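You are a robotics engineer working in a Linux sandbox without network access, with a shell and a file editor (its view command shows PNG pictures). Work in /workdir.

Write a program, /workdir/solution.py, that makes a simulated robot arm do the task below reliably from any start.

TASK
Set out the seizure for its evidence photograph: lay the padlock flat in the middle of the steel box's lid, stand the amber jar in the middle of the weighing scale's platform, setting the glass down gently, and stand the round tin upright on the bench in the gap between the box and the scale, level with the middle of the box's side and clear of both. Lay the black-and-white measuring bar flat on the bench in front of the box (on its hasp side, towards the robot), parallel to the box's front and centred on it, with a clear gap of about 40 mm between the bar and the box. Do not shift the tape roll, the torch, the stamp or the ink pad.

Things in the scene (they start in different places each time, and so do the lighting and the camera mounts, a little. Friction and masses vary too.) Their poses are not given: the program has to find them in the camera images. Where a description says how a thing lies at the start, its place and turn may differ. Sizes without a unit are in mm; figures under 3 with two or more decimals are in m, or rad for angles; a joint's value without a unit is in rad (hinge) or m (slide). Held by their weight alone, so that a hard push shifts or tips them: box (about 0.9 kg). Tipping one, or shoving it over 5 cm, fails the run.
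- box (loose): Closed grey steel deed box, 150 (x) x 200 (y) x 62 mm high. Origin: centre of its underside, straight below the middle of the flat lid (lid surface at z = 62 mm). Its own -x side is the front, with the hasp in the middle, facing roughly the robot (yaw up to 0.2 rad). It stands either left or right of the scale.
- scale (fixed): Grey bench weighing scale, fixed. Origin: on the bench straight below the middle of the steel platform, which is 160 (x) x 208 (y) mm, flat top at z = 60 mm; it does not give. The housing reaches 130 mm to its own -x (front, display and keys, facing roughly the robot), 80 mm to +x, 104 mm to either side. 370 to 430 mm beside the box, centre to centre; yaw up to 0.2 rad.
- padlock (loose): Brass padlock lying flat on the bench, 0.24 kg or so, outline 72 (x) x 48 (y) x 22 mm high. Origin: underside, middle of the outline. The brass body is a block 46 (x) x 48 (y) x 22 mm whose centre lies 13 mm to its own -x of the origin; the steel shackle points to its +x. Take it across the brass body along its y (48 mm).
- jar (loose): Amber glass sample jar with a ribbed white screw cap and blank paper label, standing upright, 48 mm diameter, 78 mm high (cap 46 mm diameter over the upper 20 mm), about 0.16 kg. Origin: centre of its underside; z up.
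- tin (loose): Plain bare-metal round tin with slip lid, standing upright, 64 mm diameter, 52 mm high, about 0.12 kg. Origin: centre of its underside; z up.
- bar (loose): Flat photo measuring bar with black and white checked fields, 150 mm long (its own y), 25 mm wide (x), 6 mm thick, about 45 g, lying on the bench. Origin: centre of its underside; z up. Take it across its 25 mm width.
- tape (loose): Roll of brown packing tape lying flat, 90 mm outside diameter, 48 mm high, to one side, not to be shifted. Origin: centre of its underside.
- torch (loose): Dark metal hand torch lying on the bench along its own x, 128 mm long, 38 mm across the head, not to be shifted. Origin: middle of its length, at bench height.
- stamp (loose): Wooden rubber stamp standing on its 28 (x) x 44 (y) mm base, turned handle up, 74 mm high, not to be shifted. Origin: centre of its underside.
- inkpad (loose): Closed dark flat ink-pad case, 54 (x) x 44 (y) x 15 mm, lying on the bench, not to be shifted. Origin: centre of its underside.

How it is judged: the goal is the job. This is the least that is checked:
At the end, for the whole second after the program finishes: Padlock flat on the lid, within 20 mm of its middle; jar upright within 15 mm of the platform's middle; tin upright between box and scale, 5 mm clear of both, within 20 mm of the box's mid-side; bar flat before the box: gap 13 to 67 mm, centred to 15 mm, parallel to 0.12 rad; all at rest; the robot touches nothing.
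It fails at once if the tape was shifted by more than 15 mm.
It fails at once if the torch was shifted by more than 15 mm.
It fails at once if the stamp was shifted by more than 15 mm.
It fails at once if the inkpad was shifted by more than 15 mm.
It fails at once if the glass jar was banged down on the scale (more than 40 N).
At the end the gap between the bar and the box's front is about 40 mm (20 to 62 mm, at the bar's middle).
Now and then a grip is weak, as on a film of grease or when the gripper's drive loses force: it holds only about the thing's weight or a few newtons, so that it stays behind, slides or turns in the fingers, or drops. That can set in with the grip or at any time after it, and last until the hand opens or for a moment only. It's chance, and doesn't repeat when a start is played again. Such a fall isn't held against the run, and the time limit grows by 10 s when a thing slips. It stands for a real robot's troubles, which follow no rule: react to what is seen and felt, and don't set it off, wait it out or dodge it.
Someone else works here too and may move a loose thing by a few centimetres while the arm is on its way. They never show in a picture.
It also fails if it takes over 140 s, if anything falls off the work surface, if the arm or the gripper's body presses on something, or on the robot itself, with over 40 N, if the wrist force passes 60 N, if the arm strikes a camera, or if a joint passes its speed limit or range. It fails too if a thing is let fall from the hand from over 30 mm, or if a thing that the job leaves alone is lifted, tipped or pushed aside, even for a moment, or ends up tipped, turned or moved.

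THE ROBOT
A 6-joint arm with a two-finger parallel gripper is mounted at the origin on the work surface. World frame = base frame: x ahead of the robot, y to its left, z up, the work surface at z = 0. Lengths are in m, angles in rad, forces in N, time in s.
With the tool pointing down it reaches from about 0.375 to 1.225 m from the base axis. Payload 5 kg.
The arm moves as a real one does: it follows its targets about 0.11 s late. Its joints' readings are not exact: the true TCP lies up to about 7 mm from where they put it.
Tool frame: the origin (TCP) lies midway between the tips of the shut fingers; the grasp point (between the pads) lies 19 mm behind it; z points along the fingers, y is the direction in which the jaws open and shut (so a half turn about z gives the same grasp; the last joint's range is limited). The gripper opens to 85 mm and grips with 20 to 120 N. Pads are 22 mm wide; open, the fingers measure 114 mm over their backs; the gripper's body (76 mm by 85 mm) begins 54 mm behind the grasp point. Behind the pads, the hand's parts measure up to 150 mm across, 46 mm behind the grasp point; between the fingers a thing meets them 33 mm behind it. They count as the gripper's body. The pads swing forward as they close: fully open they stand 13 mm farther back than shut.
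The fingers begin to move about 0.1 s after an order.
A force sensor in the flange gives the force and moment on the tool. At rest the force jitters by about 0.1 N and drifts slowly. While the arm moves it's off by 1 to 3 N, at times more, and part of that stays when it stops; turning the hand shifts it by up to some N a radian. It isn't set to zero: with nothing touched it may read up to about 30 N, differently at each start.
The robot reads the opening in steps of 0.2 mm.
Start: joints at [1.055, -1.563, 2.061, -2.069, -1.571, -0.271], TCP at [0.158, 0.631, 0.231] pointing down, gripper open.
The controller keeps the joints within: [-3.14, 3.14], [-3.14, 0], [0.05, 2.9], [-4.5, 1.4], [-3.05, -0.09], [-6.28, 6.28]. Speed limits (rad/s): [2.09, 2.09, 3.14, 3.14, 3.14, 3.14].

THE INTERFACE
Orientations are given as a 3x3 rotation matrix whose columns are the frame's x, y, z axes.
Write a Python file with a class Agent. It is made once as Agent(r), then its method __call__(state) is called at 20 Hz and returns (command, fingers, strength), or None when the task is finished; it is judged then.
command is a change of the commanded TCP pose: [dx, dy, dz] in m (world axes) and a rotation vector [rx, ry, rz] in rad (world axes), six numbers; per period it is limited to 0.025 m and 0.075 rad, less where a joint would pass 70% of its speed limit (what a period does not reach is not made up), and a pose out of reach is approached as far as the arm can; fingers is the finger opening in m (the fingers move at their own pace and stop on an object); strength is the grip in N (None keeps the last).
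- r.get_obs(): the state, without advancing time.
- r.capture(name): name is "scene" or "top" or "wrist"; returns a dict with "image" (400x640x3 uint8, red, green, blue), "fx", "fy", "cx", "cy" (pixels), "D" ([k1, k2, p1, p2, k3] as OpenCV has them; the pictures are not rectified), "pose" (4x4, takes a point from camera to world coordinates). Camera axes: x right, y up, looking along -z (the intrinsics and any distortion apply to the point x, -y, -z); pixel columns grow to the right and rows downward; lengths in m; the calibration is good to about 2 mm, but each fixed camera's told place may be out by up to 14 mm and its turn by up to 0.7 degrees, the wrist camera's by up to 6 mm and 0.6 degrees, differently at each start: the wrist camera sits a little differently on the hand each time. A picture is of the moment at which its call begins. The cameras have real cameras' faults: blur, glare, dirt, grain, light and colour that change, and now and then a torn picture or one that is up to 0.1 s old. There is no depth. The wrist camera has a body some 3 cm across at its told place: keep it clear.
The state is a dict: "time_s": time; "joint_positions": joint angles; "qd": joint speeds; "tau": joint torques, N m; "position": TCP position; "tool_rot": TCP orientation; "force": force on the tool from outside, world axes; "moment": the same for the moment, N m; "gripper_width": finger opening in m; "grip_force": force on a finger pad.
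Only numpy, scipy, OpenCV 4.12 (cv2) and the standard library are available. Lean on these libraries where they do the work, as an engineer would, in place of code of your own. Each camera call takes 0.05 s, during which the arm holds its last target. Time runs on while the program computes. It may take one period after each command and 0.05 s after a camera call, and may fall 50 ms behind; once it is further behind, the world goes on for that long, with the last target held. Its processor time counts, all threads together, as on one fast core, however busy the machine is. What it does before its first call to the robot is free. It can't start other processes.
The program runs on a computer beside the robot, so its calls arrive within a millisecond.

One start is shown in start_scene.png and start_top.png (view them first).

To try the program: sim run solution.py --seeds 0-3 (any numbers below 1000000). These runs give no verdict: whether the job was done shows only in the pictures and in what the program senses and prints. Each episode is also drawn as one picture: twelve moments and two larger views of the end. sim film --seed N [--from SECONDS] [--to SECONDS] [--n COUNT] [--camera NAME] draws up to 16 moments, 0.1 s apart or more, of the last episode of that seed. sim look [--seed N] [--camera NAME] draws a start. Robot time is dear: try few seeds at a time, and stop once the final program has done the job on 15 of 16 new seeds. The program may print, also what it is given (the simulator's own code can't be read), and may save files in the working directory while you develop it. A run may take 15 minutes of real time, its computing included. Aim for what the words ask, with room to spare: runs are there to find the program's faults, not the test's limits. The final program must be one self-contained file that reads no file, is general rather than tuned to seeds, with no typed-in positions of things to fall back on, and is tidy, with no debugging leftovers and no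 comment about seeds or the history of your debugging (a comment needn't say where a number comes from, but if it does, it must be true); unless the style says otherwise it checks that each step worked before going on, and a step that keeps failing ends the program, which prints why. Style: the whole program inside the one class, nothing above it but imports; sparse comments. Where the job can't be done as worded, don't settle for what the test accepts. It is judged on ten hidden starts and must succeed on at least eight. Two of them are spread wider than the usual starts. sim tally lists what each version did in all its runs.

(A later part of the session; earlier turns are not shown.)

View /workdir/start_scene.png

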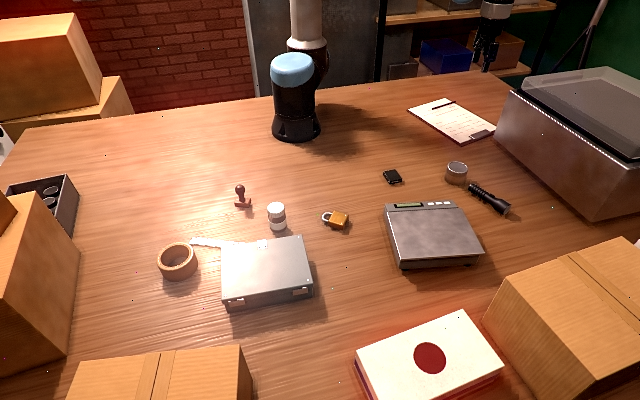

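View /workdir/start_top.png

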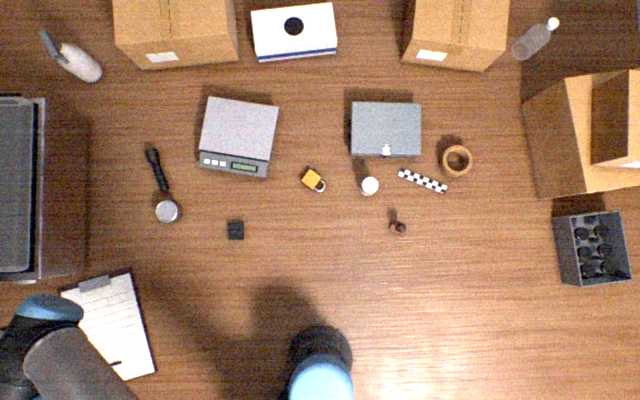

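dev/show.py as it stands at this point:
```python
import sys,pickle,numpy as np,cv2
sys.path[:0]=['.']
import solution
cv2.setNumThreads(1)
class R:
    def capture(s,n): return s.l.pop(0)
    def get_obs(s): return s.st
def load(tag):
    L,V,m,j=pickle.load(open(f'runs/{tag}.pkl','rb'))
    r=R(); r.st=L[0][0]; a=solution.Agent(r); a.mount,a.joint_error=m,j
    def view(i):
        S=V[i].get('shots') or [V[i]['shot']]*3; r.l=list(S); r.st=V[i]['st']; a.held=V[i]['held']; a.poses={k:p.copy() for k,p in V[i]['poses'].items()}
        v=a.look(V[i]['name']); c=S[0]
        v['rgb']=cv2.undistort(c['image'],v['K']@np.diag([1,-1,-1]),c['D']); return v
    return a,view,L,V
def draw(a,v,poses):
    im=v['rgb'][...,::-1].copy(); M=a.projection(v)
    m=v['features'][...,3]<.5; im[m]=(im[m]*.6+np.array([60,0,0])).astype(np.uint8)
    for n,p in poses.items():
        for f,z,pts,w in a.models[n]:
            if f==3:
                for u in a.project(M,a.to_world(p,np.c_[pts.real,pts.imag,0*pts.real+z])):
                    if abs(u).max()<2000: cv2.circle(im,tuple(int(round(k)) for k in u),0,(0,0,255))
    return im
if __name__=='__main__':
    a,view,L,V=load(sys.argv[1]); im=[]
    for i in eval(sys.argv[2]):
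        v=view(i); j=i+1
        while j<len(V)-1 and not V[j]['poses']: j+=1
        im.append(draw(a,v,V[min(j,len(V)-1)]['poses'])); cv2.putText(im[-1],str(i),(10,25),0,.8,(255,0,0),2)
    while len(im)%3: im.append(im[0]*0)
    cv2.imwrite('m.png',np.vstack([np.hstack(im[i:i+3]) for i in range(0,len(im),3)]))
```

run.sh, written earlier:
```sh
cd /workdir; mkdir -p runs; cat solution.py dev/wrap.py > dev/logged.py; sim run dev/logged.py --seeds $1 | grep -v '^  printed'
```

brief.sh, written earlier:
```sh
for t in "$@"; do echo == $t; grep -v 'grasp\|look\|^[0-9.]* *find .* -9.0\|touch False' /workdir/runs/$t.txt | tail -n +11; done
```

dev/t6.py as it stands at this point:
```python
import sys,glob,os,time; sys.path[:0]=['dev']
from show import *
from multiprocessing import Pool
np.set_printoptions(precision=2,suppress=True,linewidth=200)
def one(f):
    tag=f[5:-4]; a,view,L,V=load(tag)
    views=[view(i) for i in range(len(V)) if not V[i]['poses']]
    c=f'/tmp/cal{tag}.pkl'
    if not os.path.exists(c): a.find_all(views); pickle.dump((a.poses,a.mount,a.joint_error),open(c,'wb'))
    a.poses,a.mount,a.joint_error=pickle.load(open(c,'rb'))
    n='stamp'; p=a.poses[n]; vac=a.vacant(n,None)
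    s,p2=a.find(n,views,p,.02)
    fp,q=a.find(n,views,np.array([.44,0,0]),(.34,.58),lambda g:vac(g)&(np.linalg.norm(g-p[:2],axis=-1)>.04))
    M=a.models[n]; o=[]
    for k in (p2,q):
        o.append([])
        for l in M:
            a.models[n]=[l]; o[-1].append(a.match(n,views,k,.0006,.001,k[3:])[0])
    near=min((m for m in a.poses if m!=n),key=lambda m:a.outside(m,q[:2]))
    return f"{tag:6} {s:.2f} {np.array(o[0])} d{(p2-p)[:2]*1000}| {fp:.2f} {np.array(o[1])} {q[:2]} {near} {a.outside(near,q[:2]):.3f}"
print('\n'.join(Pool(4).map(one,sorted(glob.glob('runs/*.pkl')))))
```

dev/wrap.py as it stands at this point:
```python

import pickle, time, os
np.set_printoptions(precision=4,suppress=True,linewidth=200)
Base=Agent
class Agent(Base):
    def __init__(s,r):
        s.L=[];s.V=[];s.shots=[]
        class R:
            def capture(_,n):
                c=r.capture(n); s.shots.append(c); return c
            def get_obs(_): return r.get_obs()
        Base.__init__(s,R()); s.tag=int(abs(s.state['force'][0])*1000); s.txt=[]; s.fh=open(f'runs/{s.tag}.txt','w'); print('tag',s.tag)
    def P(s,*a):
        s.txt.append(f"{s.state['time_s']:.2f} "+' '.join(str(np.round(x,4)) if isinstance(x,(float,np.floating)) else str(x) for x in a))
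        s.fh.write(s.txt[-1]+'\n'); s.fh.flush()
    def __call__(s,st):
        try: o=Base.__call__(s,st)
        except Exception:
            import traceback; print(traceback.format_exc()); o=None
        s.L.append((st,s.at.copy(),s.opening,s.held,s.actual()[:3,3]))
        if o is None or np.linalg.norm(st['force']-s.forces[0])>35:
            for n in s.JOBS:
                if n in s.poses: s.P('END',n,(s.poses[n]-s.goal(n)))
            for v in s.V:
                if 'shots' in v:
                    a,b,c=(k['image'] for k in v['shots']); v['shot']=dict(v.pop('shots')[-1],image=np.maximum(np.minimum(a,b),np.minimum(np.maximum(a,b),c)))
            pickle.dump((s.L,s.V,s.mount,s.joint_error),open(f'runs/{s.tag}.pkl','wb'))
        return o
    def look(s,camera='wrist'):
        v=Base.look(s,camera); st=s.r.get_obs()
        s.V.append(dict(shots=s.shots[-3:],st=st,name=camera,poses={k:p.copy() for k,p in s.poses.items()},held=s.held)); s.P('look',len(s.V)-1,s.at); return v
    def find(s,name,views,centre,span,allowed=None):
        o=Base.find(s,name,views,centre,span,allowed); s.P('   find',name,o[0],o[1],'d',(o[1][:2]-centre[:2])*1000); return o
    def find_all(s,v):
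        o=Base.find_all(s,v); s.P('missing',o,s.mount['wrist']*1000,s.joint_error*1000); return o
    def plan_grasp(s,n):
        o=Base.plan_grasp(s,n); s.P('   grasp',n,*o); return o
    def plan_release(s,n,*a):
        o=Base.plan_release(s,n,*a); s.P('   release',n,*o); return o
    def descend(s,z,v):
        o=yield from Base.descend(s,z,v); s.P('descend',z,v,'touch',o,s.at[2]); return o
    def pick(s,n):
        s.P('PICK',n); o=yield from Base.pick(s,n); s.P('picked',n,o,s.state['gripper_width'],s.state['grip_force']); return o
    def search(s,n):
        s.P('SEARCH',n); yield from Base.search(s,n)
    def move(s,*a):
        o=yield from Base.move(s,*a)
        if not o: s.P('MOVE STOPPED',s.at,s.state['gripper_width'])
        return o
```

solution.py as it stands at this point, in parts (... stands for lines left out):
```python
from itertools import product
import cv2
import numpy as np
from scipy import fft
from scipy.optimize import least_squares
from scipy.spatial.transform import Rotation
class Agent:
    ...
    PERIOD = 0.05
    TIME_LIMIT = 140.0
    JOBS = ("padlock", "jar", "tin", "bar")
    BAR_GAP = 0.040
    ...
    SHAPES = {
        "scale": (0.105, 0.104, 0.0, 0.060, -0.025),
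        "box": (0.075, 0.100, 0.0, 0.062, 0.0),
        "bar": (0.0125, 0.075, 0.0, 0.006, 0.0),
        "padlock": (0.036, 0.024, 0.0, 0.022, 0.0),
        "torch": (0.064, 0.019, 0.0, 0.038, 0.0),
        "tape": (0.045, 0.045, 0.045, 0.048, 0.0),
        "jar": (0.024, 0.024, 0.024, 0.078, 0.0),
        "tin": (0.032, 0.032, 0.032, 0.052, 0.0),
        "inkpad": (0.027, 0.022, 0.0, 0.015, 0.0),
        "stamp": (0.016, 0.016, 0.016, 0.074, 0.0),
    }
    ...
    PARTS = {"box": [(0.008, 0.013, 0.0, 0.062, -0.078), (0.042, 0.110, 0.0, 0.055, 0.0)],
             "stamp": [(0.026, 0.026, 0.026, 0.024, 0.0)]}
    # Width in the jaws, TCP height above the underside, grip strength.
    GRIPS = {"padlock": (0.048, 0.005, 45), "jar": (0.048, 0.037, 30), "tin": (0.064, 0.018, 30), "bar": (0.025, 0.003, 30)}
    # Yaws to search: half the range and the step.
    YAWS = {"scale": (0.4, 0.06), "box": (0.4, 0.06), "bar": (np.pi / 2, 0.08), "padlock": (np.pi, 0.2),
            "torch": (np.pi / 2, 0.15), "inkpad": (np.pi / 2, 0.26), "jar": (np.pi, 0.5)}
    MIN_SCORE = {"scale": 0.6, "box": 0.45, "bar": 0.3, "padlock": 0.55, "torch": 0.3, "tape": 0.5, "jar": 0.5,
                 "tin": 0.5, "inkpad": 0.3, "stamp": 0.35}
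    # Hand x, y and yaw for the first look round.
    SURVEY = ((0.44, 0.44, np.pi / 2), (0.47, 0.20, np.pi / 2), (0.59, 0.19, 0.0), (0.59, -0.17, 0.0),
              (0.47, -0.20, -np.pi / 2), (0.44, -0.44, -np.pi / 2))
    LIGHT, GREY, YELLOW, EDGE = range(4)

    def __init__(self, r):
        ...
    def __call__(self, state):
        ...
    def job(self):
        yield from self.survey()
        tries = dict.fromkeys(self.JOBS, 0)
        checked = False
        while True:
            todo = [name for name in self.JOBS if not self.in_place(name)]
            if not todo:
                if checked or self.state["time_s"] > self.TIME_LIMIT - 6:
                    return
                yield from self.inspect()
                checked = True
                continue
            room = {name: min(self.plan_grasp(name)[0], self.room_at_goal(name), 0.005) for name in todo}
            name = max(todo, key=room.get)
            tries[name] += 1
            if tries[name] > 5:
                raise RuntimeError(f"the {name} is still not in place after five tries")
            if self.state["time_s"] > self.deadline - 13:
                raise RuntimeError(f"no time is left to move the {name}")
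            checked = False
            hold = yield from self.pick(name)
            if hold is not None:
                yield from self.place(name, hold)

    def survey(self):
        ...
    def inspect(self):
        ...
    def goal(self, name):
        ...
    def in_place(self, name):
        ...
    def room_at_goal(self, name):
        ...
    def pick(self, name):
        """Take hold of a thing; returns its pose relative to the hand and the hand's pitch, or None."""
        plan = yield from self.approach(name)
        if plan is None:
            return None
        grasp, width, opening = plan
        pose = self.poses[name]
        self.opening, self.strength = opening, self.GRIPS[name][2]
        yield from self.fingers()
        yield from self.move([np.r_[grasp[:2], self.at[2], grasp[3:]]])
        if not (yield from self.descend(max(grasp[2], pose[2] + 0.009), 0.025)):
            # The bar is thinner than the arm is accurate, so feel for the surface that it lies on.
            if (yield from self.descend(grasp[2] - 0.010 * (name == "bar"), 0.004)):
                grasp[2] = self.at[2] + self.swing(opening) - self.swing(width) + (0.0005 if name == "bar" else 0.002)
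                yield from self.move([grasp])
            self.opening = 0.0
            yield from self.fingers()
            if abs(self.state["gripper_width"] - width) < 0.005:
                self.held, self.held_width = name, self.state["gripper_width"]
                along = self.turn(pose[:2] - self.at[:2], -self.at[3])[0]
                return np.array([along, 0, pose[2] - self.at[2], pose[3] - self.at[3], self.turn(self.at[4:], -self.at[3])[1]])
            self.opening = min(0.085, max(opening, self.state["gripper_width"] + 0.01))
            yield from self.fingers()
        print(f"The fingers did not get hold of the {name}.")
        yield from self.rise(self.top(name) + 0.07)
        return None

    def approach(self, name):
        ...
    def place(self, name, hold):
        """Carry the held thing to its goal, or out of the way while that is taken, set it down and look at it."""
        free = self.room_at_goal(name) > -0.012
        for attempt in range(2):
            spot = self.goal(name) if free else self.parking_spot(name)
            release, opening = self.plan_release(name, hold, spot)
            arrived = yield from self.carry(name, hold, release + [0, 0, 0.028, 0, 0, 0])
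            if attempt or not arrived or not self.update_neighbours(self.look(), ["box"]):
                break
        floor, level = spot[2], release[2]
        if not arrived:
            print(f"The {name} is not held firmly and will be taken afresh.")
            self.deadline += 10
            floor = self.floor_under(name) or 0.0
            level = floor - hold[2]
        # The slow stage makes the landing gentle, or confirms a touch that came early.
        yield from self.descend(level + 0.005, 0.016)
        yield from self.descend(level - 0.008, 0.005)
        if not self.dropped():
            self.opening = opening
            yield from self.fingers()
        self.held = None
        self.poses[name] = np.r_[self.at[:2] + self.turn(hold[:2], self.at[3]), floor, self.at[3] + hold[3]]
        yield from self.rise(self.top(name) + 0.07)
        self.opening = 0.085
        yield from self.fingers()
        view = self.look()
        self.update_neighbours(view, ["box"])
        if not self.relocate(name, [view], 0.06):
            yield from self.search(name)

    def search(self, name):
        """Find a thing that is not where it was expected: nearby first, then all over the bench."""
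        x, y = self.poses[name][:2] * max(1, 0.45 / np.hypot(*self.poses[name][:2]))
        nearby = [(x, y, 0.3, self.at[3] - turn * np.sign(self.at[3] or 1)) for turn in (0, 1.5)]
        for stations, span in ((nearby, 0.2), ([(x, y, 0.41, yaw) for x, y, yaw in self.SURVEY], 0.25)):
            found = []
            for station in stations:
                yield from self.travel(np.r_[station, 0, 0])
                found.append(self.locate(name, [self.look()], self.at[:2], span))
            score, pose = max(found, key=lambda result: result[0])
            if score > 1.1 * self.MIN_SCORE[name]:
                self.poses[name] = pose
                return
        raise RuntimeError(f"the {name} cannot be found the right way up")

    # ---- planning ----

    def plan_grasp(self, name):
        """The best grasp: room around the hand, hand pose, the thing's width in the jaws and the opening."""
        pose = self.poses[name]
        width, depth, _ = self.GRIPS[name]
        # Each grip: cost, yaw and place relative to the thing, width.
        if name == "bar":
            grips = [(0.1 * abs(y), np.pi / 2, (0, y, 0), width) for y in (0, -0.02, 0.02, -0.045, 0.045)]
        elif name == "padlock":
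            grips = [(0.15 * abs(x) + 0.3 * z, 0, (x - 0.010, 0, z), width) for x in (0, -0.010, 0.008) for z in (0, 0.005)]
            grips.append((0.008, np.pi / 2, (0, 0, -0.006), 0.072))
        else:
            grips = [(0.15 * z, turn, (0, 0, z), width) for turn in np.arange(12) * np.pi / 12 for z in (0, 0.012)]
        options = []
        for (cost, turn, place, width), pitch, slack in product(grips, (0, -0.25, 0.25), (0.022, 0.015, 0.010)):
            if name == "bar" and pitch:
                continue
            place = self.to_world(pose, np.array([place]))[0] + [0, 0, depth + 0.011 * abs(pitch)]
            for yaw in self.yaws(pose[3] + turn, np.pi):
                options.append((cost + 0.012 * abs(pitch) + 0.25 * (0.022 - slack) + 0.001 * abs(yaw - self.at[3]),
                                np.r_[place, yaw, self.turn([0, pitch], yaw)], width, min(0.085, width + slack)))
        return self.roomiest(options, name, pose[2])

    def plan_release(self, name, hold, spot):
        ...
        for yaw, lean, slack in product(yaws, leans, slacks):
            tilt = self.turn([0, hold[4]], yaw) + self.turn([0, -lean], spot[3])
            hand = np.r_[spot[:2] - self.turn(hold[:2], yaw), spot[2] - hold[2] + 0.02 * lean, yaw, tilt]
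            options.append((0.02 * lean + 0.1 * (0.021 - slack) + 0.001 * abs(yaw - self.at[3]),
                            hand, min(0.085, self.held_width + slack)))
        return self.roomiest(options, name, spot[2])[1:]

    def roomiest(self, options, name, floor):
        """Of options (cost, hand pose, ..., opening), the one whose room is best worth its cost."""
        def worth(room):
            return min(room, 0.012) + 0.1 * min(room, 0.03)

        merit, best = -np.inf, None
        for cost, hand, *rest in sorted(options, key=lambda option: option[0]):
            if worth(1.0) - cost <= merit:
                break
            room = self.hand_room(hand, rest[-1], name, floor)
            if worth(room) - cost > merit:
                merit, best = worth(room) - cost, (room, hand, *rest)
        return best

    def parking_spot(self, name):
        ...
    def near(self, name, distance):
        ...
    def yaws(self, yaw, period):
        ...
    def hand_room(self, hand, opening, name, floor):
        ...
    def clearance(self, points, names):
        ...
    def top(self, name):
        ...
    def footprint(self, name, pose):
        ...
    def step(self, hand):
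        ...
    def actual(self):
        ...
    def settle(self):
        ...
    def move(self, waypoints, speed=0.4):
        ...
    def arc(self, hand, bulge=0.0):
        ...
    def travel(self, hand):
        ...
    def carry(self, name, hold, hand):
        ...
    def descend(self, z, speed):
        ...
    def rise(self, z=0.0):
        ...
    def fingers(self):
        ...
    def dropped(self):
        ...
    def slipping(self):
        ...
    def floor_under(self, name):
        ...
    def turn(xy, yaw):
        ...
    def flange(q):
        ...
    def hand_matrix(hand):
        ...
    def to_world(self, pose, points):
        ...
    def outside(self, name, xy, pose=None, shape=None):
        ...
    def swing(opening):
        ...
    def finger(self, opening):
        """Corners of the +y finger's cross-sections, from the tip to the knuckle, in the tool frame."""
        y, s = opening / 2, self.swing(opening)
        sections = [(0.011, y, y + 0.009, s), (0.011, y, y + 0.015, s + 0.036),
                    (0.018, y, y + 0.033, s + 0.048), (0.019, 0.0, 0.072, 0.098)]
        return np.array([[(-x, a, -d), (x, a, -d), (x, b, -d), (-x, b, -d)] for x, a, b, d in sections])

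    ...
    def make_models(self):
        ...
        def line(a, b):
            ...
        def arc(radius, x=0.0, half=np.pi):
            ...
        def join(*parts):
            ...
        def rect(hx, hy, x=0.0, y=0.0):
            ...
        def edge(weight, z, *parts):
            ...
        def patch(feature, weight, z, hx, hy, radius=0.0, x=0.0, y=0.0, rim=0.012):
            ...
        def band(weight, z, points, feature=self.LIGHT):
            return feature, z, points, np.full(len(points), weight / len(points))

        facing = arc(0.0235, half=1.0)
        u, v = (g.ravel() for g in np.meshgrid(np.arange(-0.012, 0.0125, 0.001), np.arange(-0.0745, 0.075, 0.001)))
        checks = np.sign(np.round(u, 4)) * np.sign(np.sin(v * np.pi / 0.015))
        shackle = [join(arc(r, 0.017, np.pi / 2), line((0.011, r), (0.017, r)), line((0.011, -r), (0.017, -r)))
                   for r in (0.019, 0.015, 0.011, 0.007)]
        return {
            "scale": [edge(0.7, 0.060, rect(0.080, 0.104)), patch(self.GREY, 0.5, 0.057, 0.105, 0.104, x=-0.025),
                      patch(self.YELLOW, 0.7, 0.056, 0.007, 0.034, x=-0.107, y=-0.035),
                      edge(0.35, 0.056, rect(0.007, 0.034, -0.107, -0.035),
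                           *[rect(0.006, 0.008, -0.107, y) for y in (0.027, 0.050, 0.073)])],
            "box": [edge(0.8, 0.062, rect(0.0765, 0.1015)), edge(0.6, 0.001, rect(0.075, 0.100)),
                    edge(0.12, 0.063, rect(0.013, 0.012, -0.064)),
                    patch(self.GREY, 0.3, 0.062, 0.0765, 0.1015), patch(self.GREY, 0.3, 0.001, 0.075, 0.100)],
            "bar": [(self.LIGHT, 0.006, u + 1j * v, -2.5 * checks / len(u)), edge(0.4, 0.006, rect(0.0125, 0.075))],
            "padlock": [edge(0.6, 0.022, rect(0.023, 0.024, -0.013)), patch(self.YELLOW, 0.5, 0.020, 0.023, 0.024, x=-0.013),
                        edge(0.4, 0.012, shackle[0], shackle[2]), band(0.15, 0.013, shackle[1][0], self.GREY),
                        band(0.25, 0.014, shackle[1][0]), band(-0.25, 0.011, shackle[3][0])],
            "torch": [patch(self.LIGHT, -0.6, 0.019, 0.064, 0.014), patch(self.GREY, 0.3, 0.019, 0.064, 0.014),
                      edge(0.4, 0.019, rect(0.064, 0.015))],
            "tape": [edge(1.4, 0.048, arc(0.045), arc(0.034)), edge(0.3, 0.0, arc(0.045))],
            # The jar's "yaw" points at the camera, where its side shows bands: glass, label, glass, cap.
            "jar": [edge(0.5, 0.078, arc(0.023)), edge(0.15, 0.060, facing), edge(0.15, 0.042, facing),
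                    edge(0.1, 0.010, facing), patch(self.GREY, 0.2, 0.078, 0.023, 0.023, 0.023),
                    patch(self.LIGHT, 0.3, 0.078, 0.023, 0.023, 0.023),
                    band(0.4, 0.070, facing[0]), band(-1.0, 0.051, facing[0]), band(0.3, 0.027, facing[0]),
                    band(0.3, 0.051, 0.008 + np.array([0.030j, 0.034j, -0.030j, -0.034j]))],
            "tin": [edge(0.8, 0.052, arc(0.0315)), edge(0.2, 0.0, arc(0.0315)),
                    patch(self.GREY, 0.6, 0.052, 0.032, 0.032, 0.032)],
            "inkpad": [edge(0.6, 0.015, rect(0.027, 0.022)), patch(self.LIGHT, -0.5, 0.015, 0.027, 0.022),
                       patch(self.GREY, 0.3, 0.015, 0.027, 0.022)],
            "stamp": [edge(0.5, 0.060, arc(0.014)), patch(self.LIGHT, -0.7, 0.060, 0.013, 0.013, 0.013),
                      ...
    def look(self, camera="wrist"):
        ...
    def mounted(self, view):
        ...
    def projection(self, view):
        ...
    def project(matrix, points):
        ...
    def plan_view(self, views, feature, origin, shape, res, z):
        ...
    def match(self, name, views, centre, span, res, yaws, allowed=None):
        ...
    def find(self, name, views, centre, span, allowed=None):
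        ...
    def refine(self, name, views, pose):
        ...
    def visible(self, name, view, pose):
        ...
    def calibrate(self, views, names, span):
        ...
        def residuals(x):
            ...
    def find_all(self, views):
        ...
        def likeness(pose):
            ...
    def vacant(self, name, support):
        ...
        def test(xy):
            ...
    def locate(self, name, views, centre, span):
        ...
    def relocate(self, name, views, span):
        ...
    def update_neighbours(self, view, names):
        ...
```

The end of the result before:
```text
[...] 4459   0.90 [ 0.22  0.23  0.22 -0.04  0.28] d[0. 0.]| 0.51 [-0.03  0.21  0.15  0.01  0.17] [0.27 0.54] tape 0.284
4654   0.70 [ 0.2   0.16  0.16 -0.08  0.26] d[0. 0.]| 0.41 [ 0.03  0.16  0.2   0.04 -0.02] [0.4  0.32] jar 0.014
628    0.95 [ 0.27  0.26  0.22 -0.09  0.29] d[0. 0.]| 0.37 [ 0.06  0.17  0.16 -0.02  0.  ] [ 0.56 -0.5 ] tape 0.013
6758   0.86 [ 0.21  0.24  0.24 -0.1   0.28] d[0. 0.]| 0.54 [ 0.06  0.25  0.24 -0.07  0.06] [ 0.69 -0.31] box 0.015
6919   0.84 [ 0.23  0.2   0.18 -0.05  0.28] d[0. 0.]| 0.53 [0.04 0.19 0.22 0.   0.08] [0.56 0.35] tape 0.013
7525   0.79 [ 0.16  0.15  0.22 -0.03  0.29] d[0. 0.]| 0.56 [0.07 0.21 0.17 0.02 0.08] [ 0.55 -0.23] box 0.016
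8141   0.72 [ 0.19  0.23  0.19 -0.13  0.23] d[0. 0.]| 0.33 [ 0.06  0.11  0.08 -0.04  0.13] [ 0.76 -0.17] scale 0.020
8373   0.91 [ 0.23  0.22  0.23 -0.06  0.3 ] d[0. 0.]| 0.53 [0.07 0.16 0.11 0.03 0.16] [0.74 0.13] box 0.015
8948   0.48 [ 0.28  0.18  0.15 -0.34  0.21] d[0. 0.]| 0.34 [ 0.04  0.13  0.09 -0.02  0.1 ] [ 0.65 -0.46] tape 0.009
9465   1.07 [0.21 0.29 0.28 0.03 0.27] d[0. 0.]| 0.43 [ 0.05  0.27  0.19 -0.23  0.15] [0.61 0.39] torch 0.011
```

```bash
cd /workdir; python3 - <<'E'
s=open('solution.py').read()
def cut(a,b,new):
    global s
    i=s.index(a); j=s.index(b,i); s=s[:i]+new+s[j:]
def rep(a,b):
    global s
    assert a in s,a
    s=s.replace(a,b)
cut('            "stamp": [edge(','        }\n','''            "stamp": [edge(0.9, 0.060, arc(0.014)), patch(self.LIGHT, -0.5, 0.060, 0.013, 0.013, 0.013),
                      patch(self.LIGHT, -0.35, 0.035, 0.008, 0.008, 0.008, rim=0.03),
                      band(-1.0, 0.060, arc(0.007)[0], self.YELLOW)],
''')
rep('"stamp": 0.35}','"stamp": 0.55}')
rep('"bar": 0.3,','"bar": 0.38,')
rep("for y in (0, -0.02, 0.02, -0.045, 0.045)]","for y in (0, -0.02, 0.02, -0.04, 0.04, -0.06, 0.06)]")
rep('''            checked = False
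            hold = yield''','''            checked = False
            if name == "bar" and self.plan_grasp(name)[0] < 0.002 and (yield from self.nudge_bar()):
                continue
            hold = yield''')
rep('''    def search(self''','''    def nudge_bar(self):
        """Push the bar sideways with the fingertips, away from what crowds it; False if that is not possible."""
        pose, opening, options = self.poses["bar"], 0.06, []
        others = [n for n in self.poses if n != "bar" and self.top(n) > pose[2] + 0.003]
        for side, pitch in product((-1, 1), (0, 0.25)):
            push = np.r_[self.turn([0.035 * side, 0], pose[3]), 0, 0]
            gain = np.subtract(*(self.clearance(self.footprint("bar", p), others) for p in (pose + push, pose)))
            if gain > 0.01:
                place = pose[:3] - push[:3] * 0.0275 / 0.035 + [0, 0, 0.004]
                options += [(0.012 * pitch + 0.001 * abs(yaw - self.at[3]),
                             np.r_[place, yaw, self.turn([0, pitch * side], pose[3])], push, opening)
                            for yaw in self.yaws(pose[3], np.pi)]
        room, hand, push, _ = self.roomiest(options, "bar", pose[2]) if options else (-1, None, None, None)
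        if room < 0:
            return False
        self.opening = opening
        yield from self.travel(np.r_[hand[:2], pose[2] + 0.11, hand[3:]])
        yield from self.move([hand + [0, 0, 0.04, 0, 0, 0]], 0.05)
        if not (yield from self.descend(hand[2] + 0.003, 0.025)) and (yield from self.descend(hand[2] - 0.018, 0.004)):
            yield from self.move([self.at + [0, 0, 0.001, 0, 0, 0], self.at + np.r_[push[:2], 0.001, 0, 0, 0]], 0.02)
            self.poses["bar"] = pose + push * 0.9
        yield from self.rise()
        yield from self.check("bar")
        return True

    def check(self, name):
        """See where a thing has come to rest."""
        self.opening = 0.085
        yield from self.fingers()
        view = self.look()
        self.update_neighbours(view, ["box"])
        if not self.relocate(name, [view], 0.06):
            yield from self.search(name)

    def search(self''')
rep('''        yield from self.rise(self.top(name) + 0.07)
        self.opening = 0.085
        yield from self.fingers()
        view = self.look()
        self.update_neighbours(view, ["box"])
        if not self.relocate(name, [view], 0.06):
            yield from self.search(name)
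''','''        yield from self.rise(self.top(name) + 0.07)
        yield from self.check(name)
''')
open('solution.py','w').write(s)
E
OMP_NUM_THREADS=1 python3 dev/t6.py | cut -c1-110
python3 - <<'E'
import sys; sys.path[:0]=['dev']
from show import *
a,view,L,V=load('10417'); a.poses=pickle.load(open('/tmp/cal10417.pkl','rb'))[0]
print(a.plan_grasp('bar'), a.clearance(a.footprint('bar',a.poses['bar']),['scale']))
a.poses['bar']=a.goal('bar'); print(a.plan_grasp('bar'))
a,view,L,V=load('17679'); a.poses=V[-1]['poses']; print(a.plan_grasp('padlock'))
# force noise in descents
import glob
m=[]
for f in glob.glob('runs/*.pkl'):
    L=pickle.load(open(f,'rb'))[0]; F=np.array([l[0]['force'][2] for l in L]); Z=np.array([l[1][2] for l in L]); dz=np.r_[0,np.diff(Z)]
    i=1
    while i<len(L):
        if abs(dz[i]+.00125)<1e-6 or abs(dz[i]+.0008)<1e-6:
            j=i
            while j<len(L) and abs(dz[j]-dz[i])<1e-6: j+=1
            if j-i>12: m.append((F[i:j-3]-F[i-1:i+1].mean()).max())
            i=j
        i+=1
print(np.sort(m)[::-1][:15].round(2),len(m))
E
```

```text
10417  1.24 [0.57 0.21 0.19 0.3 ] d[0. 0.]| 0.52 [0.13 0.16 0.16 0.07] [0.54 0.21] box 0.016
1103   1.14 [0.44 0.19 0.21 0.3 ] d[0. 1.]| 0.45 [0.08 0.07 0.06 0.24] [0.27 0.54] padlock 0.223
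13183  1.00 [0.48 0.12 0.11 0.3 ] d[0. 0.]| 0.48 [0.15 0.13 0.09 0.1 ] [0.58 0.35] box 0.015
1550   0.96 [0.45 0.13 0.12 0.27] d[ 0. -1.]| 0.53 [0.07 0.22 0.1  0.14] [0.61 0.4 ] box 0.016
17099  1.13 [0.41 0.2  0.23 0.29] d[-1.  0.]| 0.52 [0.15 0.06 0.09 0.23] [0.29 0.56] tin 0.148
17679  1.09 [0.38 0.23 0.22 0.28] d[-2. -2.]| 0.49 [0.17 0.13 0.11 0.07] [0.75 0.12] scale 0.018
21480  0.97 [0.38 0.14 0.15 0.3 ] d[1. 0.]| 0.48 [0.12 0.1  0.09 0.16] [ 0.72 -0.11] scale 0.015
2278   1.05 [0.46 0.17 0.15 0.28] d[-1.  1.]| 0.41 [0.15 0.11 0.08 0.06] [0.71 0.02] scale 0.014
24405  1.03 [0.4  0.17 0.17 0.3 ] d[ 0. -1.]| 0.47 [0.09 0.17 0.15 0.06] [ 0.61 -0.1 ] scale 0.013
2857   1.18 [0.47 0.21 0.2  0.3 ] d[0. 1.]| 0.61 [0.08 0.2  0.14 0.19] [0.42 0.24] tin 0.010
3503   1.03 [0.47 0.17 0.19 0.2 ] d[-1.  1.]| 0.48 [0.08 0.16 0.13 0.1 ] [0.58 0.15] scale 0.014
3822   1.02 [0.4  0.16 0.16 0.3 ] d[ 0. -1.]| 0.58 [0.15 0.21 0.15 0.09] [ 0.74 -0.12] scale 0.014
392    0.89 [0.25 0.16 0.18 0.3 ] d[-1.  0.]| 0.48 [0.08 0.12 0.08 0.2 ] [0.27 0.54] jar 0.190
4459   0.99 [0.42 0.15 0.15 0.28] d[1. 1.]| 0.50 [0.06 0.2  0.12 0.12] [ 0.61 -0.41] torch 0.017
4654   0.85 [0.37 0.11 0.11 0.27] d[1. 0.]| 0.46 [0.11 0.13 0.12 0.09] [ 0.6 -0.2] box 0.015
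628    1.10 [0.48 0.18 0.16 0.29] d[0. 0.]| 0.51 [0.11 0.14 0.09 0.17] [0.61 0.05] box 0.016
6758   1.00 [0.4  0.16 0.17 0.28] d[0. 1.]| 0.51 [0.12 0.18 0.17 0.05] [ 0.69 -0.31] box 0.015
6919   0.96 [0.42 0.14 0.13 0.28] d[0. 0.]| 0.48 [0.12 0.15 0.13 0.08] [0.63 0.08] scale 0.014
7525   0.83 [0.29 0.11 0.15 0.29] d[0. 0.]| 0.54 [0.15 0.15 0.13 0.1 ] [0.46 0.46] tape 0.014
8141   0.93 [0.44 0.15 0.12 0.23] d[-2.  0.]| 0.40 [0.09 0.12 0.09 0.1 ] [ 0.46 -0.14] tin 0.015
8373   1.02 [0.41 0.16 0.16 0.3 ] d[0. 0.]| 0.53 [0.13 0.1  0.1  0.2 ] [0.35 0.31] tin 0.016
8948   0.94 [0.5  0.13 0.11 0.21] d[0. 0.]| 0.37 [0.09 0.08 0.1  0.1 ] [ 0.5  -0.33] jar 0.014
9465   1.06 [0.4  0.2  0.19 0.27] d[-1.  0.]| 0.57 [0.11 0.17 0.16 0.14] [0.61 0.39] torch 0.008
(np.float64(0.00012024624279928509), array([ 0.53375741, -0.40800234,  0.003     , -0.09239633,  0.        ,
        0.        ]), 0.025, 0.035) 0.034135409248771745
(np.float64(0.001999999999999988), array([0.49053566, 0.10935282, 0.003     , 1.40999633, 0.        ,
       0.        ]), 0.025, 0.035)
(np.float64(0.016518730560596214), array([ 0.42744361, -0.20166709,  0.00775   ,  2.232     ,  0.19731342,
        0.15351683]), 0.048, 0.07)
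[2.24 2.09 1.85 1.84 1.66 1.62 1.61 1.6  1.56 1.54 1.54 1.54 1.52 1.49
 1.49] 116
```

```bash
cd /workdir; sed -i 's/self.plan_grasp(name)\[0\] < 0.002 and/self.plan_grasp(name)[0] < 0.003 and/' solution.py
cat > dev/force.py <<'E'
    n_place={}
    def place(s,n,h):
        yield from Base.place(s,n,h); s.n_place[n]=s.n_place.get(n,0)+1
    def in_place(s,n):
        return Base.in_place(s,n) and s.n_place.get(n,0)>=(2 if n in('padlock','bar') else 1)
    def hand_room(s,hand,op,n,floor):
        r=Base.hand_room(s,hand,op,n,floor)
        if n=='padlock' and s.held is None and hand[2]<floor+.02:
            k=s.n_place.get(n,0)
            if k==0 and abs(np.sin(hand[3]-s.poses[n][3]))<.5: return -.01
            if k==1 and np.abs(hand[4:]).max()<.1: return -.01
        return r
    def room_at_goal(s,n):
        return -.02 if n=='tin' and s.held and not s.n_place.get(n) else Base.room_at_goal(s,n)
    def nudge_bar(s):
        s.P('NUDGE'); o=yield from Base.nudge_bar(s); s.P('nudged',o,s.poses['bar']); return o
E
cat solution.py dev/wrap.py dev/force.py > dev/forced.py; sim run dev/forced.py --seeds 21 | grep -v drawn; sh dev/brief.sh 10417 | grep -v "find box"; sh dev/run.sh 20,26,27
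```

```text
seed 21: ran (87.25 s, 7.05 s of it while the program computed)
  peaks (forces smoothed over 0.04 s; joint_speed as a share of its limit): {'wrist_N': 14.28, 'joint_speed': 0.43}
  printed:
    tag 10417
    The padlock is not held firmly and will be taken afresh.
    There is no room for the fingers around the bar.
    There is no room for the fingers around the bar.
    There is no room for the fingers around the bar.
    There is no room for the fingers around the bar.
    There is no room for the fingers around the bar.
    Stopped: the bar is still not in place after five tries
1 run
== 10417
9.40    find inkpad 0.6195 [ 0.326  -0.206   0.      0.1352] d [-114. -206.]
9.40    find stamp 1.2188 [0.319 0.187 0.    0.   ] d [-121.  187.]
9.40 missing [] [-1.083  -0.3389  0.4264 -4.5201  1.7768  1.212 ] [ 0.      0.4987  0.8499  0.9541 -0.0631  0.    ]
9.40 PICK padlock
15.60    find padlock 1.4222 [ 0.4823 -0.0176  0.      1.032 ] d [1. 1.]
16.72    find padlock 1.2968 [ 0.4813 -0.0176  0.      1.032 ] d [-1.  0.]
21.64 picked padlock [ 0.      0.     -0.0017  1.5708 -0.25  ] 0.0703 47.9985
21.64    release padlock [ 0.623   0.1288  0.0638 -0.1608 -0.04   -0.2468] 0.085
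27.06 descend 0.0558 0.005 touch True 0.0659
28.41    find padlock 1.1759 [0.624  0.1308 0.062  1.4   ] d [1. 2.]
28.41 PICK padlock
30.45    find padlock 1.1224 [0.621  0.1298 0.062  1.4   ] d [-3. -1.]
31.54    find padlock 1.1131 [0.621  0.1288 0.062  1.4   ] d [ 0. -1.]
35.17 picked padlock [ 0.01    0.     -0.0078  0.     -0.25  ] 0.047 48.813
35.17    release padlock [ 0.6214  0.119   0.0698  1.41    0.2468 -0.04  ] 0.068
35.47 MOVE STOPPED [ 0.6193  0.1191  0.0703  1.4     0.2464 -0.0425] 0.0479
36.77 descend 0.0618 0.005 touch True 0.0654
38.37    find padlock 1.1615 [0.62  0.131 0.062 1.4  ] d [-1.  2.]
38.37 PICK jar
40.08    find jar 1.2471 [ 0.4037 -0.1279  0.      0.82  ] d [-2.  2.]
40.08    find inkpad 0.88 [ 0.3244 -0.2029  0.      0.1352] d [-1.  2.]
41.13    find jar 1.2886 [ 0.4037 -0.1279  0.      0.84  ] d [0. 0.]
44.64 picked jar [ 0.      0.     -0.037  -0.5236  0.    ] 0.047 29.7486
44.64    release jar [ 0.6174 -0.2631  0.097   1.4196  0.      0.    ] 0.068
49.89 descend 0.089 0.005 touch True 0.0991
51.29    find jar 1.1535 [ 0.6154 -0.2631  0.06    1.    ] d [-2.  0.]
51.29 PICK tin
53.91    find tin 1.1493 [0.4882 0.3884 0.     0.    ] d [-2.  1.]
54.86    find tin 1.1585 [0.4872 0.3884 0.     0.    ] d [-1.  0.]
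57.71 picked tin [ 0.     0.    -0.018 -1.309  0.   ] 0.0633 33.2749
57.71    release tin [0.49  0.38  0.018 1.309 0.    0.   ] 0.0843
61.76 descend 0.01 0.005 touch True 0.0185
63.01    find tin 1.1512 [0.489 0.381 0.    0.   ] d [-1.  1.]
63.01 PICK tin
63.98    find tin 1.1423 [0.489 0.381 0.    0.   ] d [0. 0.]
64.88    find tin 1.1487 [0.488 0.381 0.    0.   ] d [-1.  0.]
67.72 picked tin [ 0.     0.    -0.018 -1.309  0.   ] 0.0633 33.2472
67.72    release tin [ 0.5923 -0.0607  0.018   1.309   0.      0.    ] 0.0843
74.53 descend 0.01 0.005 touch True 0.0184
75.78    find tin 1.1324 [ 0.5903 -0.0597  0.      0.    ] d [-2.  1.]
75.78 NUDGE
75.78 nudged False [ 0.534  -0.4082  0.      1.4784]
75.78 PICK bar
77.81    find bar 1.0193 [ 0.533  -0.4042  0.      1.4944] d [-1.  4.]
77.81    find bar 0.2168 [ 0.555  -0.3562  0.06    1.4272] d [21. 52.]
77.81    find torch 0.6596 [ 0.577 -0.506  0.    -0.126] d [-7.  2.]
77.81 picked bar None 0.085 0.0
77.81 NUDGE
77.81 nudged False [ 0.533  -0.4042  0.      1.4944]
77.81 PICK bar
78.95    find bar 1.0324 [ 0.534  -0.4042  0.      1.4944] d [1. 0.]
78.95    find bar 0.2034 [ 0.555  -0.3552  0.06    1.4272] d [22. 49.]
78.95    find torch 0.665 [ 0.577 -0.506  0.    -0.126] d [-7.  2.]
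78.95 picked bar None 0.085 0.0
78.95 NUDGE
78.95 nudged False [ 0.534  -0.4042  0.      1.4944]
78.95 PICK bar
80.11    find bar 1.0287 [ 0.534  -0.4052  0.      1.4944] d [ 0. -1.]
80.11    find bar 0.2022 [ 0.555  -0.3552  0.06    1.4272] d [21. 49.]
80.11    find torch 0.6682 [ 0.578 -0.506  0.    -0.126] d [-6.  2.]
81.12    find bar 0.9666 [ 0.533  -0.4042  0.      1.4816] d [-1.  1.]
81.12    find bar 0.1262 [ 0.592  -0.3642  0.06    1.4272] d [58. 41.]
81.12 picked bar None 0.085 0.0
81.12 NUDGE
81.12 nudged False [ 0.533  -0.4042  0.      1.4816]
81.12 PICK bar
82.38    find bar 1.0297 [ 0.534  -0.4052  0.      1.4944] d [ 1. -1.]
82.38    find bar 0.2075 [ 0.555  -0.3552  0.06    1.4144] d [22. 49.]
82.38    find torch 0.662 [ 0.576 -0.506  0.    -0.126] d [-8.  2.]
83.37    find bar 0.9672 [ 0.533  -0.4042  0.      1.4816] d [-1.  1.]
83.37    find bar 0.1287 [ 0.592  -0.3642  0.06    1.4272] d [58. 41.]
83.37 picked bar None 0.085 0.0
83.37 NUDGE
83.37 nudged False [ 0.533  -0.4042  0.      1.4816]
83.37 PICK bar
84.62    find bar 1.0306 [ 0.534  -0.4052  0.      1.4944] d [ 1. -1.]
84.62    find bar 0.205 [ 0.554  -0.3552  0.06    1.4272] d [21. 49.]
84.62    find torch 0.6621 [ 0.577 -0.506  0.    -0.126] d [-7.  2.]
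85.61    find bar 0.9672 [ 0.533  -0.4042  0.      1.4816] d [-1.  1.]
85.61    find bar 0.1293 [ 0.592  -0.3642  0.06    1.4272] d [58. 41.]
85.61 picked bar None 0.085 0.0
85.61 END padlock [-0.003   0.0021  0.      1.5608]
85.61 END jar [-0.002   0.      0.      1.1512]
85.61 END tin [-0.002  0.001  0.     0.   ]
85.61 END bar [ 0.0359 -0.5535  0.      1.6424]
seed 20: ran (73.77 s, 5.42 s of it while the program computed)
  peaks (forces smoothed over 0.04 s; joint_speed as a share of its limit): {'wrist_N': 14.78, 'joint_speed': 0.42}; upsets: ['padlock was moved 26 mm at 14.5 s']
    tag 17679
    Done: all four things are in place.
seed 26: ran (82.54 s, 5.84 s of it while the program computed)
  peaks (forces smoothed over 0.04 s; joint_speed as a share of its limit): {'wrist_N': 24.26, 'joint_speed': 0.44}
    tag 8948
    The tin is not held firmly and will be taken afresh.
    Done: all four things are in place.
seed 27: ran (73.38 s, 5.68 s of it while the program computed)
  peaks (forces smoothed over 0.04 s; joint_speed as a share of its limit): {'wrist_N': 12.2, 'joint_speed': 0.54}; upsets: ['padlock was moved 32 mm at 14.5 s']
    tag 4654
    Done: all four things are in place.
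seed 20 drawn, picture: /workdir/pics/film_45_20.png
seed 26 drawn, picture: /workdir/pics/film_45_26.png
seed 27 drawn, picture: /workdir/pics/film_45_27.png
3 run
```

```bash
cd /workdir; cat > dev/t7.py <<'E'
import sys; sys.path[:0]=['dev']
from show import *
a,view,L,V=load('4654'); im=[]
ids=[3,7,9]+[i for i in range(len(V)) if V[i]['held']=='bar']
for i in ids:
    v=view(i); o=cv2.resize(((v['rgb'][...,::-1]/255.)**.5*255).astype(np.uint8),None,fx=1.5,fy=1.5); M=v['K']@np.linalg.inv(a.mounted(v))[:3]
    for sd in (1,-1):
        S=(a.project(M,a.finger(V[i]['st']['gripper_width'])*[1,sd,1])*1.5).astype(np.int32)
        cv2.polylines(o,list(S),True,(0,0,255)); cv2.polylines(o,list(S.transpose(1,0,2).copy()),False,(0,255,0))
    im.append(o[300:])
cv2.imwrite('m.png',np.vstack([np.hstack(im[:2]),np.hstack(im[2:4])]))
E
python3 dev/t7.py; grep -n "bar" runs/4654.txt | tail -12; sim film --seed 27 --from 61 --to 62 --n 1 --camera scene
```

View /workdir/m.png

```text
90:52.87 PICK bar
91:52.87    grasp bar 0.0185 [ 0.4676 -0.4369  0.003   1.3564  0.      0.    ] 0.025 0.047
93:55.19    find bar 0.8692 [ 0.4666 -0.4369  0.     -0.2144] d [-1.  0.]
95:55.19    grasp bar 0.0194 [ 0.4666 -0.4369  0.003   1.3564  0.      0.    ] 0.025 0.047
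97:56.19    find bar 0.843 [ 0.4666 -0.4369  0.     -0.2144] d [0. 0.]
98:56.19    grasp bar 0.0194 [ 0.4666 -0.4369  0.003   1.3564  0.      0.    ] 0.025 0.047
101:61.49 picked bar [ 0.      0.     -0.0045 -1.5708  0.    ] 0.0238 29.4018
102:61.49    release bar [ 0.5592 -0.1659  0.0101  1.5012 -0.0195 -0.2793] 0.0348
108:69.39    find bar 1.0362 [ 0.5592 -0.1649  0.     -0.0672] d [0. 1.]
109:69.39    find bar 0.153 [ 0.6152 -0.1489  0.062  -1.0272] d [56. 17.]
117:71.57    find bar 0.8909 [ 0.5602 -0.1649  0.     -0.0672] d [1. 0.]
121:71.57 END bar [0.001  0.001  0.     0.0024]
picture: /workdir/pics/part_1_27.png
```

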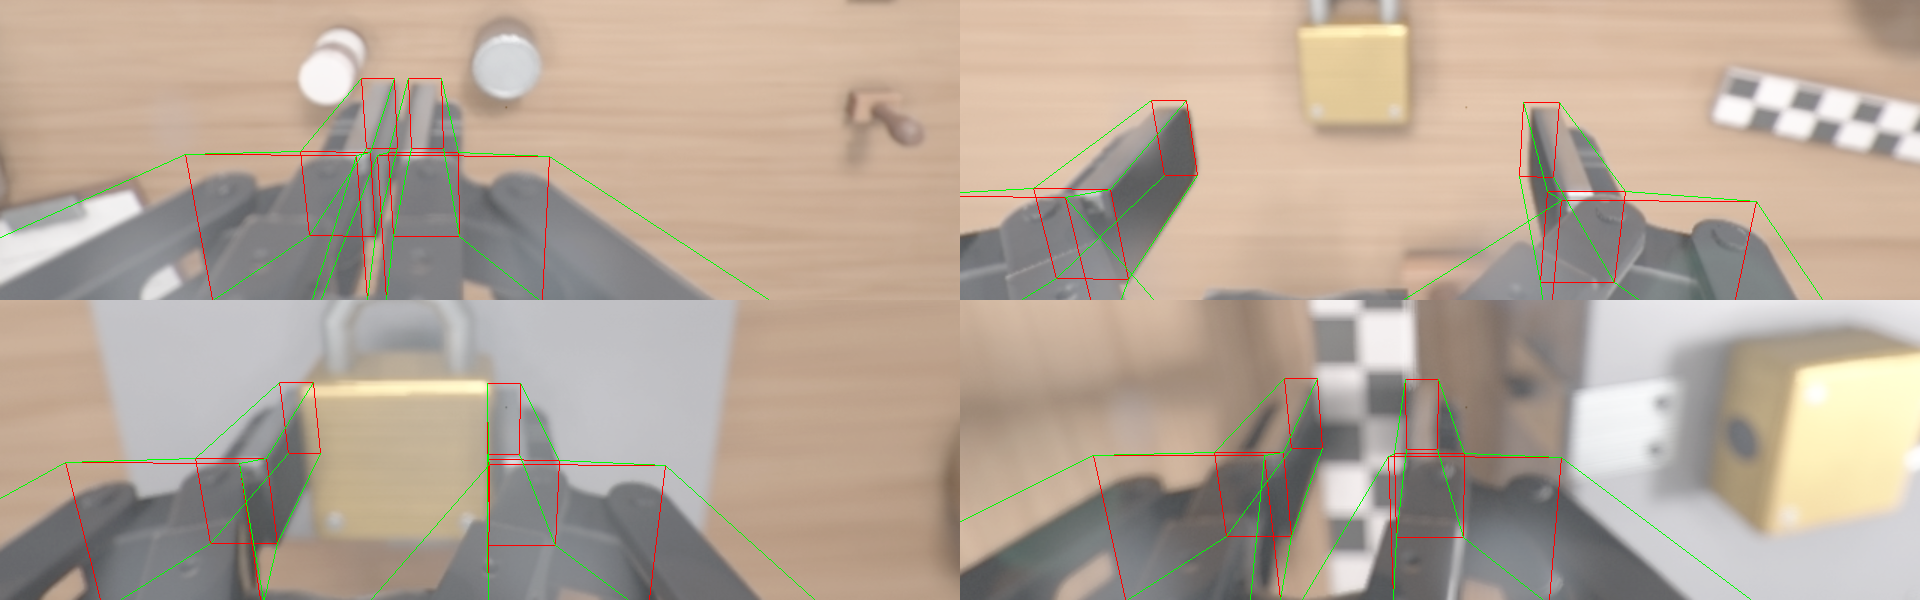

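```bash
cd /workdir; python3 - <<'E'
s=open('solution.py').read()
def cut(a,b,new):
    global s
    i=s.index(a); j=s.index(b,i); s=s[:i]+new+s[j:]
def rep(a,b):
    global s
    assert a in s,a
    s=s.replace(a,b)
cut("    def nudge_bar(","    def check(",'''    def nudge_bar(self):
        """Push the bar sideways with the fingertips, away from what crowds it; False if that would not help."""
        plan = self.plan_nudge()
        if plan is None:
            return False
        hand, shift, self.opening = plan
        yield from self.travel(np.r_[hand[:2], hand[2] + 0.11, hand[3:]])
        yield from self.move([hand + [0, 0, 0.06, 0, 0, 0]], 0.1)
        if not (yield from self.descend(hand[2] + 0.007, 0.025)) and (yield from self.descend(hand[2] - 0.012, 0.004)):
            start = self.at + [0, 0, 0.001, 0, 0, 0]
            stroke = np.r_[shift[:2] * (1 + 0.003 / np.linalg.norm(shift)), 0, 0, 0, 0]
            yield from self.move([start])
            yield from self.move([start + stroke, start + stroke * 0.85], 0.02)
            self.poses["bar"] = self.poses["bar"] + shift
        yield from self.rise(self.top("bar") + 0.11)
        yield from self.check("bar")
        return True

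''')
rep('''    def plan_grasp(self, name):
        """The best grasp: room around the hand, hand pose, the thing's width in the jaws and the opening."""
        pose = self.poses[name]
''','''    def plan_grasp(self, name, shift=0.0):
        """The best grasp: room around the hand, hand pose, the thing's width in the jaws and the opening."""
        pose = self.poses[name] + shift
''')
rep("    def roomiest(",'''    def plan_nudge(self):
        """Hand pose beside the bar, the shift that would make room for a grasp, and the opening; or None."""
        pose, options = self.poses["bar"], []
        others = [n for n in self.poses if n != "bar" and self.top(n) > pose[2] + 0.003]
        for side, distance in product((-1, 1), (0.012, 0.022, 0.035)):
            across = np.r_[self.turn([side, 0], pose[3]), 0, 0]
            room = min(self.plan_grasp("bar", distance * across)[0], 0.012)
            if room > 0.004 and self.clearance(self.footprint("bar", pose + distance * across), others) > 0.012:
                options += [(0.1 * distance - room + 0.012 * lean + 0.001 * abs(yaw - self.at[3]),
                             np.r_[(pose - 0.0275 * across)[:3], yaw, self.turn([0, lean * side], pose[3])],
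                             distance * across, 0.06)
                            for yaw, lean in product(self.yaws(pose[3], np.pi), (0, 0.25))]
        best = self.roomiest(options, "bar", pose[2])
        return best[1:] if best and best[0] > 0 else None

    def roomiest(''')
rep("(0.018, y, y + 0.033, s + 0.048)","(0.018, y, y + 0.032, s + 0.049)")
open('solution.py','w').write(s)
s=open('dev/wrap.py').read()
s=s.replace("""plan_grasp(s,n):
        o=Base.plan_grasp(s,n)""","""plan_grasp(s,n,*k):
        o=Base.plan_grasp(s,n,*k)""")
s+='''    def nudge_bar(s):
        s.P('NUDGE'); o=yield from Base.nudge_bar(s); s.P('nudged',o,s.poses['bar']); return o
'''
open('dev/wrap.py','w').write(s)
E
cat > dev/force.py <<'E'
    n_place={}
    def place(s,n,h):
        yield from Base.place(s,n,h); s.n_place[n]=s.n_place.get(n,0)+1
    def in_place(s,n):
        return n in ('jar','padlock','tin') or Base.in_place(s,n) and s.n_place.get(n,0)>=2
    def plan_grasp(s,n,shift=0.):
        o=Base.plan_grasp(s,n,shift); s.P('  pg',o[0],shift); return (o[0]-.002,*o[1:])
E
cat solution.py dev/wrap.py dev/force.py > dev/forced.py; sim run dev/forced.py --seeds 21 ; sh dev/brief.sh 10417 | grep -v "find box"
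```

```text
seed 21: ran (74.25 s, 5.2 s of it while the program computed)
  peaks (forces smoothed over 0.04 s; joint_speed as a share of its limit): {'wrist_N': 16.68, 'joint_speed': 0.46}
  printed:
    tag 10417
    Done: all four things are in place.
seed 21 drawn, picture: /workdir/pics/film_46_21.png
1 run
== 10417
9.40    find inkpad 0.6211 [ 0.326  -0.207   0.      0.1352] d [-114. -207.]
9.40    find stamp 1.2214 [0.319 0.187 0.    0.   ] d [-121.  187.]
9.40 missing [] [-1.0839 -0.3348  0.4287 -4.5264  1.777   1.2193] [ 0.      0.4983  0.8483  0.9523 -0.0631  0.    ]
9.40   pg 0.0016 0.0
9.40   pg 0.0016 0.0
9.40 NUDGE
9.40   pg 0.007 [-0.0011 -0.0119  0.      0.    ]
9.40   pg 0.0111 [-0.002  -0.0219  0.      0.    ]
9.40   pg 0.0232 [-0.0032 -0.0349  0.      0.    ]
9.40   pg -0.0087 [0.0011 0.0119 0.     0.    ]
9.40   pg -0.0133 [0.002  0.0219 0.     0.    ]
9.40   pg -0.0168 [0.0032 0.0349 0.     0.    ]
20.21 descend -0.012 0.004 touch True 0.0011
24.61    find bar 0.9902 [ 0.5318 -0.4451  0.      1.4816] d [ 1. -2.]
24.61 nudged True [ 0.5318 -0.4451  0.      1.4816]
24.61   pg 0.0219 0.0
24.61   pg 0.0219 0.0
24.61 PICK bar
24.61   pg 0.0219 0.0
26.52    find bar 0.9954 [ 0.5298 -0.4451  0.      1.4912] d [-2.  0.]
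26.52    find torch 0.5788 [ 0.572 -0.509  0.    -0.102] d [-12.  -1.]
26.52   pg 0.0232 0.0
27.63    find bar 0.8501 [ 0.5298 -0.4451  0.      1.4912] d [0. 0.]
27.63   pg 0.0232 0.0
32.13 descend -0.007 0.004 touch True 0.0019
32.83 picked bar [-0.04    0.     -0.0048  4.7124  0.    ] 0.0238 29.5917
32.83    release bar [ 0.4907  0.1098  0.0088 -1.7316 -0.032  -0.1974] 0.0348
41.73 descend 0.0008 0.005 touch True 0.0067
43.58    find bar 0.9246 [ 0.4971  0.1493  0.     -0.1344] d [0. 0.]
43.58    find bar 0.1151 [ 0.5551  0.1093  0.062  -0.16  ] d [ 58. -40.]
43.58   pg 0.0029 0.0
43.58   pg 0.0029 0.0
43.58 NUDGE
43.58   pg 0.0103 [-0.0119  0.0016  0.      0.    ]
43.58   pg 0.0115 [-0.0218  0.0029  0.      0.    ]
43.58   pg 0.0174 [-0.0347  0.0047  0.      0.    ]
43.58   pg -0.0085 [ 0.0119 -0.0016  0.      0.    ]
43.58   pg -0.014 [ 0.0218 -0.0029  0.      0.    ]
43.58   pg -0.0182 [ 0.0347 -0.0047  0.      0.    ]
51.03 descend -0.012 0.004 touch True 0.0004
55.43    find bar 1.0161 [ 0.4615  0.1519  0.     -0.1216] d [-1. -2.]
55.43 nudged True [ 0.4615  0.1519  0.     -0.1216]
55.43   pg 0.0181 0.0
55.43   pg 0.0181 0.0
55.43 PICK bar
55.43   pg 0.0181 0.0
57.28    find bar 0.9868 [ 0.4645  0.1529  0.     -0.1344] d [3. 1.]
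57.28   pg 0.0153 0.0
58.28    find bar 0.985 [ 0.4645  0.1529  0.     -0.1344] d [0. 0.]
58.28   pg 0.0153 0.0
62.98 descend -0.007 0.004 touch True 0.0009
63.68 picked bar [ 0.      0.     -0.0038  1.5708  0.    ] 0.0238 29.2128
63.68    release bar [ 0.4971  0.1493  0.0094 -1.7316 -0.0448 -0.2764] 0.0348
68.53 descend 0.0014 0.005 touch True 0.0083
70.43    find bar 0.954 [ 0.4981  0.1483  0.     -0.16  ] d [ 1. -1.]
70.43    find bar 0.163 [ 0.5581  0.1253  0.062  -0.16  ] d [ 61. -24.]
72.46    find padlock 1.0354 [ 0.4823 -0.0186  0.      1.064 ] d [ 1. -0.]
72.46    find jar 1.3119 [ 0.4047 -0.1299  0.      0.42  ] d [-1.  0.]
72.46    find tin 1.1128 [0.4912 0.3854 0.     0.    ] d [ 1. -2.]
72.46    find bar 0.7643 [ 0.4971  0.1503  0.     -0.16  ] d [-1.  2.]
72.46 END padlock [-0.1407 -0.1474 -0.062   1.2248]
72.46 END jar [-0.2127  0.1332 -0.06    0.5712]
72.46 END tin [-0.1011  0.4461  0.      0.    ]
72.46 END bar [-0.      0.001   0.      0.0008]
```

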